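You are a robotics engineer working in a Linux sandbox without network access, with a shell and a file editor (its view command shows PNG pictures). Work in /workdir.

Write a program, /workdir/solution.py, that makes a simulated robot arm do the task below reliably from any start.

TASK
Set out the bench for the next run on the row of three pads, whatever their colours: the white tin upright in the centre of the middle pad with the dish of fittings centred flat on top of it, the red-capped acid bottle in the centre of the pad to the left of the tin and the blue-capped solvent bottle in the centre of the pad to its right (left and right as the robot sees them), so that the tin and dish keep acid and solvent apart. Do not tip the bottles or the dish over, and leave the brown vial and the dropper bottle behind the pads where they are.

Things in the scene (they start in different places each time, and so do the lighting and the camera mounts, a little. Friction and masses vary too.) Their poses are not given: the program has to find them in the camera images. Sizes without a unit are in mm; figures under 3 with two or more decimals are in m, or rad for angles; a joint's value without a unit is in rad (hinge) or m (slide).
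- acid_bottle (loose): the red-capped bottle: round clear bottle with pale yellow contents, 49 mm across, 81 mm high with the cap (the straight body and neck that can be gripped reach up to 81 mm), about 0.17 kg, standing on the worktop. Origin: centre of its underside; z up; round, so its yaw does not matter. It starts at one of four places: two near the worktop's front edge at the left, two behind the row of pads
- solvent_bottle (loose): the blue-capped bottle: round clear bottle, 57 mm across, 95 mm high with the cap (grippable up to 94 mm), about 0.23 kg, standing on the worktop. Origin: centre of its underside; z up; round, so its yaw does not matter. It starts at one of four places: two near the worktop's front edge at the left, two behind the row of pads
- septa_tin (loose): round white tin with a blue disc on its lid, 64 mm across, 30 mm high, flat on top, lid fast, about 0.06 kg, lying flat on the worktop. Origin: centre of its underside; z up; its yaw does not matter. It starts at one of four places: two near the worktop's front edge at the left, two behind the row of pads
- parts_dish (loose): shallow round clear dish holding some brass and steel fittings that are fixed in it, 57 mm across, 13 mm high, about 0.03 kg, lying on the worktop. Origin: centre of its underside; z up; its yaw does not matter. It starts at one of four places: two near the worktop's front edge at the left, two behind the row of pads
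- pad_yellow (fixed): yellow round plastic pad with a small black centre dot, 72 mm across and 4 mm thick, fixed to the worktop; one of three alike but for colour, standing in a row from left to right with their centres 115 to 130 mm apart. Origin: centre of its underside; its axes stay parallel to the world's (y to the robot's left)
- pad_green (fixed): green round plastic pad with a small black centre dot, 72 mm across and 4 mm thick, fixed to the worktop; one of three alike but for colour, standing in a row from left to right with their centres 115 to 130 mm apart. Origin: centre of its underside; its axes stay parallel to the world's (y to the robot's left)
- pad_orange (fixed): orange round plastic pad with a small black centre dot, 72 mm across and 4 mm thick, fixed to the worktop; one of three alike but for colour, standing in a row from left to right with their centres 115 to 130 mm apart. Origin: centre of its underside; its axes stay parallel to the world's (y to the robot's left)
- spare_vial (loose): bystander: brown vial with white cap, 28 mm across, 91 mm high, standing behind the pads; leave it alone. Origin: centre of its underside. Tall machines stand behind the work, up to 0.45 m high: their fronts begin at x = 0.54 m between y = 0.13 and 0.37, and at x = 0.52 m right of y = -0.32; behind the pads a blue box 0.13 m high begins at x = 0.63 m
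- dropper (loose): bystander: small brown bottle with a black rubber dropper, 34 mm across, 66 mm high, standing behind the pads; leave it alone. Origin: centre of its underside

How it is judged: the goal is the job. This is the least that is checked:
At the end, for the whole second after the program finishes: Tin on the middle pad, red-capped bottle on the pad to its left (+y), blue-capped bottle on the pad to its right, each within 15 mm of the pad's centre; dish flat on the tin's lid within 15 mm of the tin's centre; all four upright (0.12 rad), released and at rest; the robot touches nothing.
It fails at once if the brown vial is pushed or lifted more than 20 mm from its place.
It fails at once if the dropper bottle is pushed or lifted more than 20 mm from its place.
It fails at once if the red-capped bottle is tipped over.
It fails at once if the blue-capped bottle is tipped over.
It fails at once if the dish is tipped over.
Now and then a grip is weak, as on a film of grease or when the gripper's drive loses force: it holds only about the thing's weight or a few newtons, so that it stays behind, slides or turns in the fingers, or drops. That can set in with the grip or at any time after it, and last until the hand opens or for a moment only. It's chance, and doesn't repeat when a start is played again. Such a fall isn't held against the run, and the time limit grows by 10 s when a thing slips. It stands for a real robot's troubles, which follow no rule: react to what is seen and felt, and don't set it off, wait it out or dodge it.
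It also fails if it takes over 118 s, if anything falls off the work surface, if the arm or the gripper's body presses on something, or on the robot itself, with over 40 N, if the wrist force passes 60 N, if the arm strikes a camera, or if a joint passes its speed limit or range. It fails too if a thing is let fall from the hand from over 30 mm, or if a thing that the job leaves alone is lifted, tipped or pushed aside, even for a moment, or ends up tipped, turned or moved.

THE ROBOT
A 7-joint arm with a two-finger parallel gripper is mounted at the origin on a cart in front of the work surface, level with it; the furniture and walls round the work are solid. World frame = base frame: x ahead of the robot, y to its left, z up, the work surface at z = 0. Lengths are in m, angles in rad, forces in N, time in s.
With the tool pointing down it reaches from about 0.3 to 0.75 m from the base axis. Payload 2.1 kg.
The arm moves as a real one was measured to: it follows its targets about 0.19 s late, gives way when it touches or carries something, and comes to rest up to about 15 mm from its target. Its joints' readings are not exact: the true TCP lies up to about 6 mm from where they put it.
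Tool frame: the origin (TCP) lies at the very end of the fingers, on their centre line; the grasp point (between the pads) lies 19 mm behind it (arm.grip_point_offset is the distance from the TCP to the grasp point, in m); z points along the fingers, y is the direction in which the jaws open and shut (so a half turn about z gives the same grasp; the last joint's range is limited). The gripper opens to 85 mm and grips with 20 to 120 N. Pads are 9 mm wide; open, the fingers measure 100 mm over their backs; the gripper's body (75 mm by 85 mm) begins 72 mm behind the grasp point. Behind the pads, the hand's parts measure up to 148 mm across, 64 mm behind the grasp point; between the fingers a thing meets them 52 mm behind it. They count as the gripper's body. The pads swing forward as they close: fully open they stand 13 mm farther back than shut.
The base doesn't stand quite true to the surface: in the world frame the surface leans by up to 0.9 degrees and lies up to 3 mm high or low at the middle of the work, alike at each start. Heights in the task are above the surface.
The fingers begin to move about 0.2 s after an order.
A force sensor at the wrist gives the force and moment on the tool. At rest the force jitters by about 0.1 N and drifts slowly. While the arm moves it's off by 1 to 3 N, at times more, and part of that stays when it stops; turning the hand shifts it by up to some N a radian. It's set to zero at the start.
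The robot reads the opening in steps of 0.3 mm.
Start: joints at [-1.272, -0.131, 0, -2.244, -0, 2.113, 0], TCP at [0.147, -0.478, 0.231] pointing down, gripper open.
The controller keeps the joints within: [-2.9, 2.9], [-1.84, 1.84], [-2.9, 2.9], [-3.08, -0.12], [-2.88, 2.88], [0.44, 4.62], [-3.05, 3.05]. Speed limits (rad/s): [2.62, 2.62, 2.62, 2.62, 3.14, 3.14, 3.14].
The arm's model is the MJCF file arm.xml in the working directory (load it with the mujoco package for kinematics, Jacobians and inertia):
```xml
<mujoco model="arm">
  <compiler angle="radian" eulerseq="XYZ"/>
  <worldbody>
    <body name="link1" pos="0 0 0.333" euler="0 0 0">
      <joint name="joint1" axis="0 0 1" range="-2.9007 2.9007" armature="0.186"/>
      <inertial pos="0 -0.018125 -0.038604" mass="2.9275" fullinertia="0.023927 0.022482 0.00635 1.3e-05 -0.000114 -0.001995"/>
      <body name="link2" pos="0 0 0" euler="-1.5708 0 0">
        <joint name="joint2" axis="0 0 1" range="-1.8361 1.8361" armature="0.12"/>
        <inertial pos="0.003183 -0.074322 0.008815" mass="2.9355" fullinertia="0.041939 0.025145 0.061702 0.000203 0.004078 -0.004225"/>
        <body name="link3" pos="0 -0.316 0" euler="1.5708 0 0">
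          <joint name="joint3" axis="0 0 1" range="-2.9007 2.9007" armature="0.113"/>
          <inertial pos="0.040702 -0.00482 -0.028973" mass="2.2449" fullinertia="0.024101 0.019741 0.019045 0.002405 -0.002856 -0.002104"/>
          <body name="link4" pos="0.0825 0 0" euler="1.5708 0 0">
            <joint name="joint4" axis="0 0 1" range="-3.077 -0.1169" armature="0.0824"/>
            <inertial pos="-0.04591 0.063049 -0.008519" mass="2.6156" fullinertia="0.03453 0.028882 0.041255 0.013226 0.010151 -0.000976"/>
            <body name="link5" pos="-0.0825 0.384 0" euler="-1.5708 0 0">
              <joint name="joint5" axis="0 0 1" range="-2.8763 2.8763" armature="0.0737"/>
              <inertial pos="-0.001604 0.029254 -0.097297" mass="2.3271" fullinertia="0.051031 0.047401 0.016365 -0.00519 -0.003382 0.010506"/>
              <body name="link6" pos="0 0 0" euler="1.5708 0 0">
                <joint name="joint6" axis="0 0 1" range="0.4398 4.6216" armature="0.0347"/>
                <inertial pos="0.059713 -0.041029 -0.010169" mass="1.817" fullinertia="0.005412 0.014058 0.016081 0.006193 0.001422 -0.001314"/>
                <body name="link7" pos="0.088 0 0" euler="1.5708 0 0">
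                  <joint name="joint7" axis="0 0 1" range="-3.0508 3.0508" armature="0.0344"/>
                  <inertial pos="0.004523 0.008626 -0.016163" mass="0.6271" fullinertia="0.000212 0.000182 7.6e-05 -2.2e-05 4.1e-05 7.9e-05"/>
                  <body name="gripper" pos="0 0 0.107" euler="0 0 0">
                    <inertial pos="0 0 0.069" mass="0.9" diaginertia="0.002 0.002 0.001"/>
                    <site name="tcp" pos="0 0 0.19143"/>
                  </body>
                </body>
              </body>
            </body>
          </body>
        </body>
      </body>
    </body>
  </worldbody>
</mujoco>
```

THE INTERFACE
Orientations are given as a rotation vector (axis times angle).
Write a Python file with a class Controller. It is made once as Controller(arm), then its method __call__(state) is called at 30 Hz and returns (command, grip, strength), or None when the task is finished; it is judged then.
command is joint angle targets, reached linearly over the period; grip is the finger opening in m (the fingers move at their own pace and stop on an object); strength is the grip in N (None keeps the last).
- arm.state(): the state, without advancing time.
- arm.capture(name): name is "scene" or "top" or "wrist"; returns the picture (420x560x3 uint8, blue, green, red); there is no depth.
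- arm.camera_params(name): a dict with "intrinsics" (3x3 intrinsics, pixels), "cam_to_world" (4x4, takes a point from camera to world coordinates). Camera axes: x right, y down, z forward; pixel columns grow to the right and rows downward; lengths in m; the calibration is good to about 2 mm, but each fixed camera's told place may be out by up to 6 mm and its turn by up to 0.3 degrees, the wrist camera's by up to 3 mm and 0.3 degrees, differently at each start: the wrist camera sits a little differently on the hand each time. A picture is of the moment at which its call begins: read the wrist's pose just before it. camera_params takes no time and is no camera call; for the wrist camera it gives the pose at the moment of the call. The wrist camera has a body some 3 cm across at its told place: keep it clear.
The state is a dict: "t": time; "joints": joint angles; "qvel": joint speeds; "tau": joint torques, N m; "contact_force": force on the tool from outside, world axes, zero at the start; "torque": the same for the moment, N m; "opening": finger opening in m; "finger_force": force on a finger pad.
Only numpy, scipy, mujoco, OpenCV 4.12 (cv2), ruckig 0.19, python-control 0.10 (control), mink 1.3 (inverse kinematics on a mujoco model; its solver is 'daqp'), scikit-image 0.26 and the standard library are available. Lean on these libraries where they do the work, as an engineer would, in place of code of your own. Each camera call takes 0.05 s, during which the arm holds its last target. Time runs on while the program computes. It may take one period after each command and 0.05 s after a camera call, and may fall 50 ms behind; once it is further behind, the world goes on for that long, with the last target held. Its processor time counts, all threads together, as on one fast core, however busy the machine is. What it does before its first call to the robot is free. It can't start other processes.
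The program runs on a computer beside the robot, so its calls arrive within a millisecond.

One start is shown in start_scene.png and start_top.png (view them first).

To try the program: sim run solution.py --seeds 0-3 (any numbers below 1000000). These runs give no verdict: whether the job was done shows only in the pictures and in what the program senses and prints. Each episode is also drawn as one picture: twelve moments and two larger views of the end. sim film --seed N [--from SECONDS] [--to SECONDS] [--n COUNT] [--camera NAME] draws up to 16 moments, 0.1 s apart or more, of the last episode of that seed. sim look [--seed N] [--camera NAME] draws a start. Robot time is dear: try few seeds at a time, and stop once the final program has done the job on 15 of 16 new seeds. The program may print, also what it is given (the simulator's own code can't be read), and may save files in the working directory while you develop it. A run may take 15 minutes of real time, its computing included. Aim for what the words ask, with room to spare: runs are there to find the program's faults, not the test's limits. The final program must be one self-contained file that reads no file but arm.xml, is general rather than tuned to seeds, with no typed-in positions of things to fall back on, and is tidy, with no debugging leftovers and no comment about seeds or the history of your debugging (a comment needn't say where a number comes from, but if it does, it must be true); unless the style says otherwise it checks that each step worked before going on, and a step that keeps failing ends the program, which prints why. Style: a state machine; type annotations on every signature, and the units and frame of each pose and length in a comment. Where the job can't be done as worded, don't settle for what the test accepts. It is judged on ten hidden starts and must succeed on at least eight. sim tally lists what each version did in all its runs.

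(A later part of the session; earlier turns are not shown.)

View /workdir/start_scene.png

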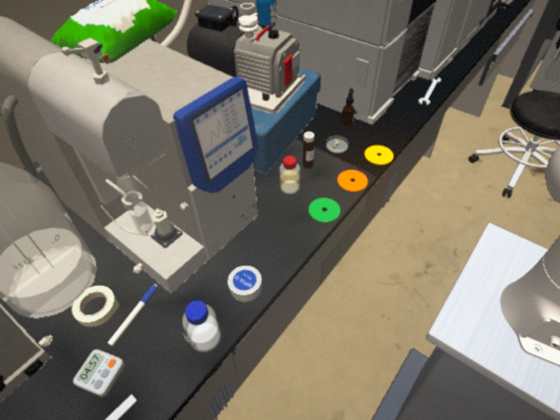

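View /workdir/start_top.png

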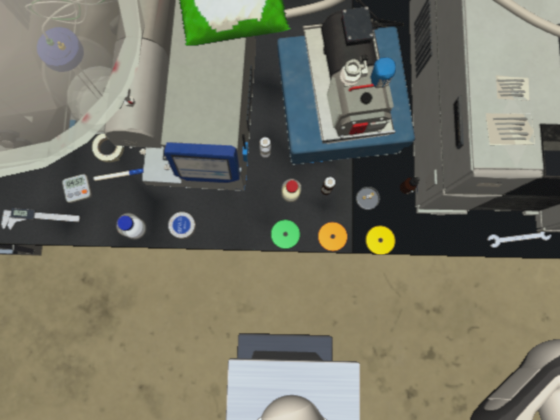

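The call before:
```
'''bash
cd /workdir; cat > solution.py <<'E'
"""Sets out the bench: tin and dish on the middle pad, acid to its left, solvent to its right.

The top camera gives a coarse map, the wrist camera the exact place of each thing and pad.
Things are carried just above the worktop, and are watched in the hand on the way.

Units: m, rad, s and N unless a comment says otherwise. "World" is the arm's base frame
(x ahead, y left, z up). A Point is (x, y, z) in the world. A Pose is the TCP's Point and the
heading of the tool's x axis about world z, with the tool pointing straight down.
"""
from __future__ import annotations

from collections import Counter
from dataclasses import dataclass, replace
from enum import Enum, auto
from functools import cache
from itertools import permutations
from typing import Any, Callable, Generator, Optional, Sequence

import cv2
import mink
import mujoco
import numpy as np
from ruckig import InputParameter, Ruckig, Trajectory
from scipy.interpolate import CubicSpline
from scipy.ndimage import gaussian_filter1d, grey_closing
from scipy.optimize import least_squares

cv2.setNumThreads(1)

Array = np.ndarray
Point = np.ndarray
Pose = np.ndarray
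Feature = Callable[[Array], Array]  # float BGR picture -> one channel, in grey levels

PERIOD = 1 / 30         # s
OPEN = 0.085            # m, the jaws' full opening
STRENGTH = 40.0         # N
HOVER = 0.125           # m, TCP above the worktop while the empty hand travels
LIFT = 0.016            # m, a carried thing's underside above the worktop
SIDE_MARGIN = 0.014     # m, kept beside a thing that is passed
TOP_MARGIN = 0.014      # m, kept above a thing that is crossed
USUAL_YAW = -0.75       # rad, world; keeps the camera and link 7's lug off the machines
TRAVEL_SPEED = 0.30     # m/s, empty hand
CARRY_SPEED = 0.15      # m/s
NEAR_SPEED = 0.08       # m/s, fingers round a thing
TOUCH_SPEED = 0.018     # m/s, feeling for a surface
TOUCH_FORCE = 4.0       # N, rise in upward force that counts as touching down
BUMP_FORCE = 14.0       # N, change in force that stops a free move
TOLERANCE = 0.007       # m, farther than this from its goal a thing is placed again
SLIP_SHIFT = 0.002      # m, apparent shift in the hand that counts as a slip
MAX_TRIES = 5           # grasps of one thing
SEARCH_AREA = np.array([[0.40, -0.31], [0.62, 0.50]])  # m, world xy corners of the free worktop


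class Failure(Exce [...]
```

View /workdir/m2.png

```text
look_1.png 0.55 0.15 [588. -20.] [ 549. -209.]  | solv y-0.12 yaw-0.75 h16 g24 m11 | tin y0.46 yaw-1.20 h95 g39 m56 | dish y0.08 yaw-1.05 h51 g39 m-3 | acid y0.34 yaw-0.60 h16 g45 m4
look_2.png 0.56 0.22 [574. -62.] [ 570. -265.]  | solv y0.41 yaw-0.75 h44 g48 m41 | tin y0.30 yaw-0.60 h16 g33 m25 | acid y-0.16 yaw-0.60 h91 g22 m19 | dish y0.03 yaw-0.75 h51 g28 m24
look_3.png 0.43 0.23 [582. -20.] [ 577. -202.]  | acid y-0.12 yaw-0.60 h16 g22 m7 | solv y0.08 yaw-0.90 h16 g42 m-5 | tin y0.35 yaw-0.75 h99 g44 m17 | dish y0.47 yaw-1.05 h102 g45 m60
look_4.png 0.36 0.12 [573. -53.] [ 547. -244.]  | solv y0.42 yaw-0.60 h95 g32 m34 | tin y-0.14 yaw-0.60 h109 g6 m34 | dish y0.05 yaw-0.90 h51 g39 m22 | acid y0.31 yaw-0.60 h16 g41 m25
look_5.png 0.42 0.19 [574. -41.] [ 567. -232.]  | solv y0.45 yaw-0.75 h27 g32 m23 | acid y-0.14 yaw-0.45 h83 g15 m25 | tin y0.07 yaw-0.90 h16 g26 m7 | dish y0.34 yaw-0.60 h102 g38 m7
look_6.png 0.41 0.10 [586. -61.] [ 561. -247.]  | solv y-0.16 yaw-0.75 h16 g25 m10 | tin y0.42 yaw-1.65 h95 g36 m31 | dish y0.04 yaw-0.75 h51 g38 m19 | acid y0.30 yaw-0.60 h16 g33 m19
look_8.png 0.35 0.16 [574. -23.] [ 561. -211.]  | solv y0.46 yaw-0.60 h95 g28 m27 | tin y-0.12 yaw-0.60 h109 g13 m28 | dish y0.08 yaw-0.90 h51 g38 m-2 | acid y0.35 yaw-0.60 h16 g45 m24
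look_9.png 0.41 0.20 [589.   1.] [ 555. -194.]  | solv y0.10 yaw-1.05 h16 g23 m-18 | tin y0.37 yaw-0.90 h16 g46 m29 | dish y0.49 yaw-0.90 h51 g46 m79 | acid y-0.11 yaw-0.60 h61 g15 m12
look_10.png 0.39 0.18 [589. -73.] [ 564. -269.]  | solv y0.28 yaw-0.60 h16 g41 m28 | tin y0.40 yaw-0.75 h16 g38 m29 | acid y-0.18 yaw-0.60 h83 g24 m15 | dish y0.03 yaw-0.75 h51 g43 m16
look_11.png 0.47 0.16 [583. -23.] [ 555. -205.]  | solv y0.34 yaw-0.45 h16 g39 m25 | acid y-0.11 yaw-0.75 h91 g11 m13 | tin y0.09 yaw-1.05 h35 g13 m-9 | dish y0.47 yaw-1.05 h102 g34 m65
look_12.png 0.38 0.17 [573. -11.] [ 564. -202.]  | solv y0.35 yaw-0.45 h16 g26 m12 | tin y-0.10 yaw-0.60 h109 g7 m34 | dish y0.10 yaw-1.05 h51 g34 m-18 | acid y0.47 yaw-1.65 h16 g80 m20
look_13.png 0.45 0.31 [603. -34.] [ 564. -220.]  | solv y0.46 yaw-0.75 h95 g44 m42 | tin y-0.13 yaw-0.60 h101 g14 m9 | dish y0.08 yaw-0.75 h51 g43 m-5 | acid y0.34 yaw-0.60 h16 g39 m13
look_14.png 0.41 0.12 [583. -74.] [ 573. -266.]  | solv y-0.16 yaw-0.75 h16 g20 m5 | tin y0.29 yaw-0.45 h16 g31 m18 | dish y0.40 yaw-0.60 h51 g26 m16 | acid y0.02 yaw-0.45 h39 g31 m18
look_15.png 0.51 0.21 [589. -65.] [ 565. -257.]  | solv y0.42 yaw-0.75 h27 g51 m30 | acid y-0.16 yaw-0.60 h91 g18 m16 | tin y0.04 yaw-0.75 h16 g41 m18 | dish y0.32 yaw-0.60 h102 g33 m24
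look_16.png 0.57 0.29 [571. -28.] [ 574. -214.]  | solv y0.08 yaw-0.90 h16 g51 m1 | tin y0.46 yaw-0.90 h95 g39 m67 | dish y-0.12 yaw-0.60 h116 g15 m24 | acid y0.34 yaw-0.60 h16 g42 m25
look_17.png 0.54 0.19 [577. -59.] [ 555. -274.]  | solv y-0.16 yaw-0.60 h16 g25 m13 | tin y0.42 yaw-1.65 h31 g32 m22 | dish y0.31 yaw-0.60 h51 g35 m6 | acid y0.04 yaw-0.75 h39 g32 m7
look_18.png 0.56 0.29 [583. -31.] [ 562. -220.]  | solv y0.33 yaw-0.45 h16 g44 m18 | tin y-0.13 yaw-0.60 h109 g15 m25 | dish y0.46 yaw-1.35 h63 g36 m53 | acid y0.06 yaw-0.90 h26 g34 m12
look_19.png 0.68 0.23 [588.  -7.] [ 556. -196.]  | solv y0.09 yaw-1.05 h16 g70 m-9 | tin y0.36 yaw-0.75 h16 g38 m24 | dish y-0.09 yaw-0.75 h108 g11 m16 | acid y0.49 yaw-0.60 h16 g37 m28
look_20.png 0.45 0.18 [586. -56.] [ 559. -245.]  | solv y-0.16 yaw-0.75 h16 g20 m8 | tin y0.05 yaw-0.90 h16 g40 m15 | dish y0.31 yaw-0.75 h51 g19 m5 | acid y0.41 yaw-0.75 h16 g52 m12
look_21.png 0.55 0.24 [579. -70.] [ 549. -263.]  | solv y0.41 yaw-0.75 h27 g49 m11 | tin y-0.17 yaw-0.75 h109 g24 m14 | dish y0.29 yaw-0.60 h51 g30 m1 | acid y0.04 yaw-0.60 h39 g33 m12
look_22.png 0.54 0.10 [597. -34.] [ 570. -221.]  | tin y0.33 yaw-0.60 h16 g47 m25 | solv y-0.14 yaw-0.60 h16 g19 m10 | dish y0.07 yaw-0.90 h51 g34 m9 | acid y0.45 yaw-0.60 h16 g39 m30
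look_23.png 0.46 0.16 [579. -46.] [ 576. -245.]  | solv y-0.15 yaw-0.75 h16 g33 m19 | tin y0.06 yaw-0.90 h16 g39 m13 | acid y0.32 yaw-0.60 h16 g45 m22 | dish y0.44 yaw-1.05 h102 g46 m43
look_24.png 0.49 0.28 [586. -10.] [ 553. -197.]  | solv y0.47 yaw-0.00 h44 g29 m26 | tin y0.35 yaw-0.75 h16 g34 m26 | acid y-0.11 yaw-0.60 h83 g18 m21 | dish y0.09 yaw-1.05 h51 g25 m-11
look_25.png 0.45 0.16 [585. -41.] [ 568. -232.]  | solv y0.43 yaw-0.60 h27 g45 m31 | acid y-0.14 yaw-0.60 h91 g18 m18 | tin y0.06 yaw-0.90 h16 g38 m12 | dish y0.31 yaw-0.60 h102 g34 m21
look_26.png 0.47 0.40 [583. -26.] [ 559. -215.]  | acid y-0.13 yaw-0.60 h16 g19 m16 | solv y0.07 yaw-0.90 h16 g51 m7 | tin y0.34 yaw-0.60 h99 g37 m12 | dish y0.47 yaw-1.05 h102 g47 m52
look_27.png 0.43 0.14 [582.   2.] [ 567. -179.]  | tin y0.11 yaw-0.75 h16 g42 m-27 | solv y-0.09 yaw-0.75 h16 g26 m10 | dish y0.38 yaw-0.75 h51 g32 m1 | acid y0.49 yaw-1.65 h16 g75 m23
look_28.png 0.36 0.12 [583. -11.] [ 555. -200.]  | solv y0.46 yaw-1.05 h44 g60 m71 | tin y0.35 yaw-0.75 h16 g45 m24 | dish y-0.10 yaw-0.75 h108 g15 m10 | acid y0.10 yaw-0.60 h16 g43 m-20
look_29.png 0.38 0.11 [571. -34.] [ 550. -218.]  | solv y-0.13 yaw-1.05 h16 g36 m19 | tin y0.45 yaw-1.05 h95 g37 m55 | dish y0.08 yaw-1.05 h51 g37 m-2 | acid y0.34 yaw-0.60 h16 g41 m24
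look_30.png 0.38 0.15 [592. -38.] [ 591. -229.]  | solv y-0.13 yaw-0.75 h16 g19 m2 | tin y0.44 yaw-1.35 h31 g40 m62 | dish y0.34 yaw-0.75 h51 g35 m34 | acid y0.08 yaw-0.90 h39 g39 m1
look_31.png 0.62 0.29 [586. -34.] [ 559. -223.]  | solv y0.34 yaw-0.45 h16 g50 m10 | tin y-0.12 yaw-0.75 h101 g17 m10 | dish y0.46 yaw-1.05 h51 g43 m56 | acid y0.08 yaw-0.75 h39 g42 m-7
pad
   [537.8   9.2 151.2] [467.7 -28.9  -2.8] 0.021
   [459.9 -13.  120. ] [467.3 -26.3  -2.1] 0.014
   [459.8 -13.  120. ] [467.7 -23.1  -2.9] 0.015
   [459.8 -14.1 120. ] [464.2 -25.7  -1.9] 0.013
   [439.5 107.5 140.4] [470.9 -24.7   0.7] 0.014
pad
   [537.8   9.2 151.2] [472.6  91.1  -3.4] 0.014
   [459.9 -13.  120. ] [471.8  93.5  -2.9] 0.015
   [459.8 -13.  120. ] [472.3  95.8  -1.9] 0.017
   [459.8 -14.1 120. ] [468.9  94.3  -3.5] 0.015
   [439.5 107.5 140.4] [475.6  94.9  -0.1] 0.015
pad
   [ 550.9 -160.2  150.7] [ 469.4 -153.7   -4.3] 0.013
   [459.9 -13.  120. ] [ 472.9 -149.3    1.5] 0.015
   [459.8 -13.  120. ] [ 474.1 -147.8   -5.3] 0.023
   [459.8 -14.1 120. ] [ 470.5 -149.7   -1.7] 0.018
dish
   [537.8   9.2 151.2] [558.8  11.7  24.6] 0.022
   [459.9 -13.  120. ] [564.3  15.3  -3.3] 0.017
   [459.8 -13.  120. ] [564.3  19.2  -4.3] 0.016
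   [459.8 -14.1 120. ] [561.   14.8  -4.5] 0.014
acid bottle
   [ 550.9 -160.2  150.7] [ 562.1 -175.9   13.4] 0.028
tin
   [431.7 301.4 138.2] [480.2 287.6   0.5] 0.012
   [440.5 409.6 139.8] [481.6 287.9   2.9] 0.013
   [440.6 409.7 139.9] [481.6 287.8   2.9] 0.012
   [440.6 409.7 139.9] [481.6 287.8   2.9] 0.017
   [440.6 409.7 139.9] [481.6 287.9   3. ] 0.015
solvent bottle
   [431.7 301.4 138.2] [471.8 402.5  -9.5] 0.024
   [440.5 409.6 139.8] [474.9 401.8   5.5] 0.02
   [440.6 409.7 139.9] [474.8 401.7   5.8] 0.019
   [440.6 409.7 139.9] None 0.022
   [440.6 409.7 139.9] [475.  401.9   5.3] 0.017
```

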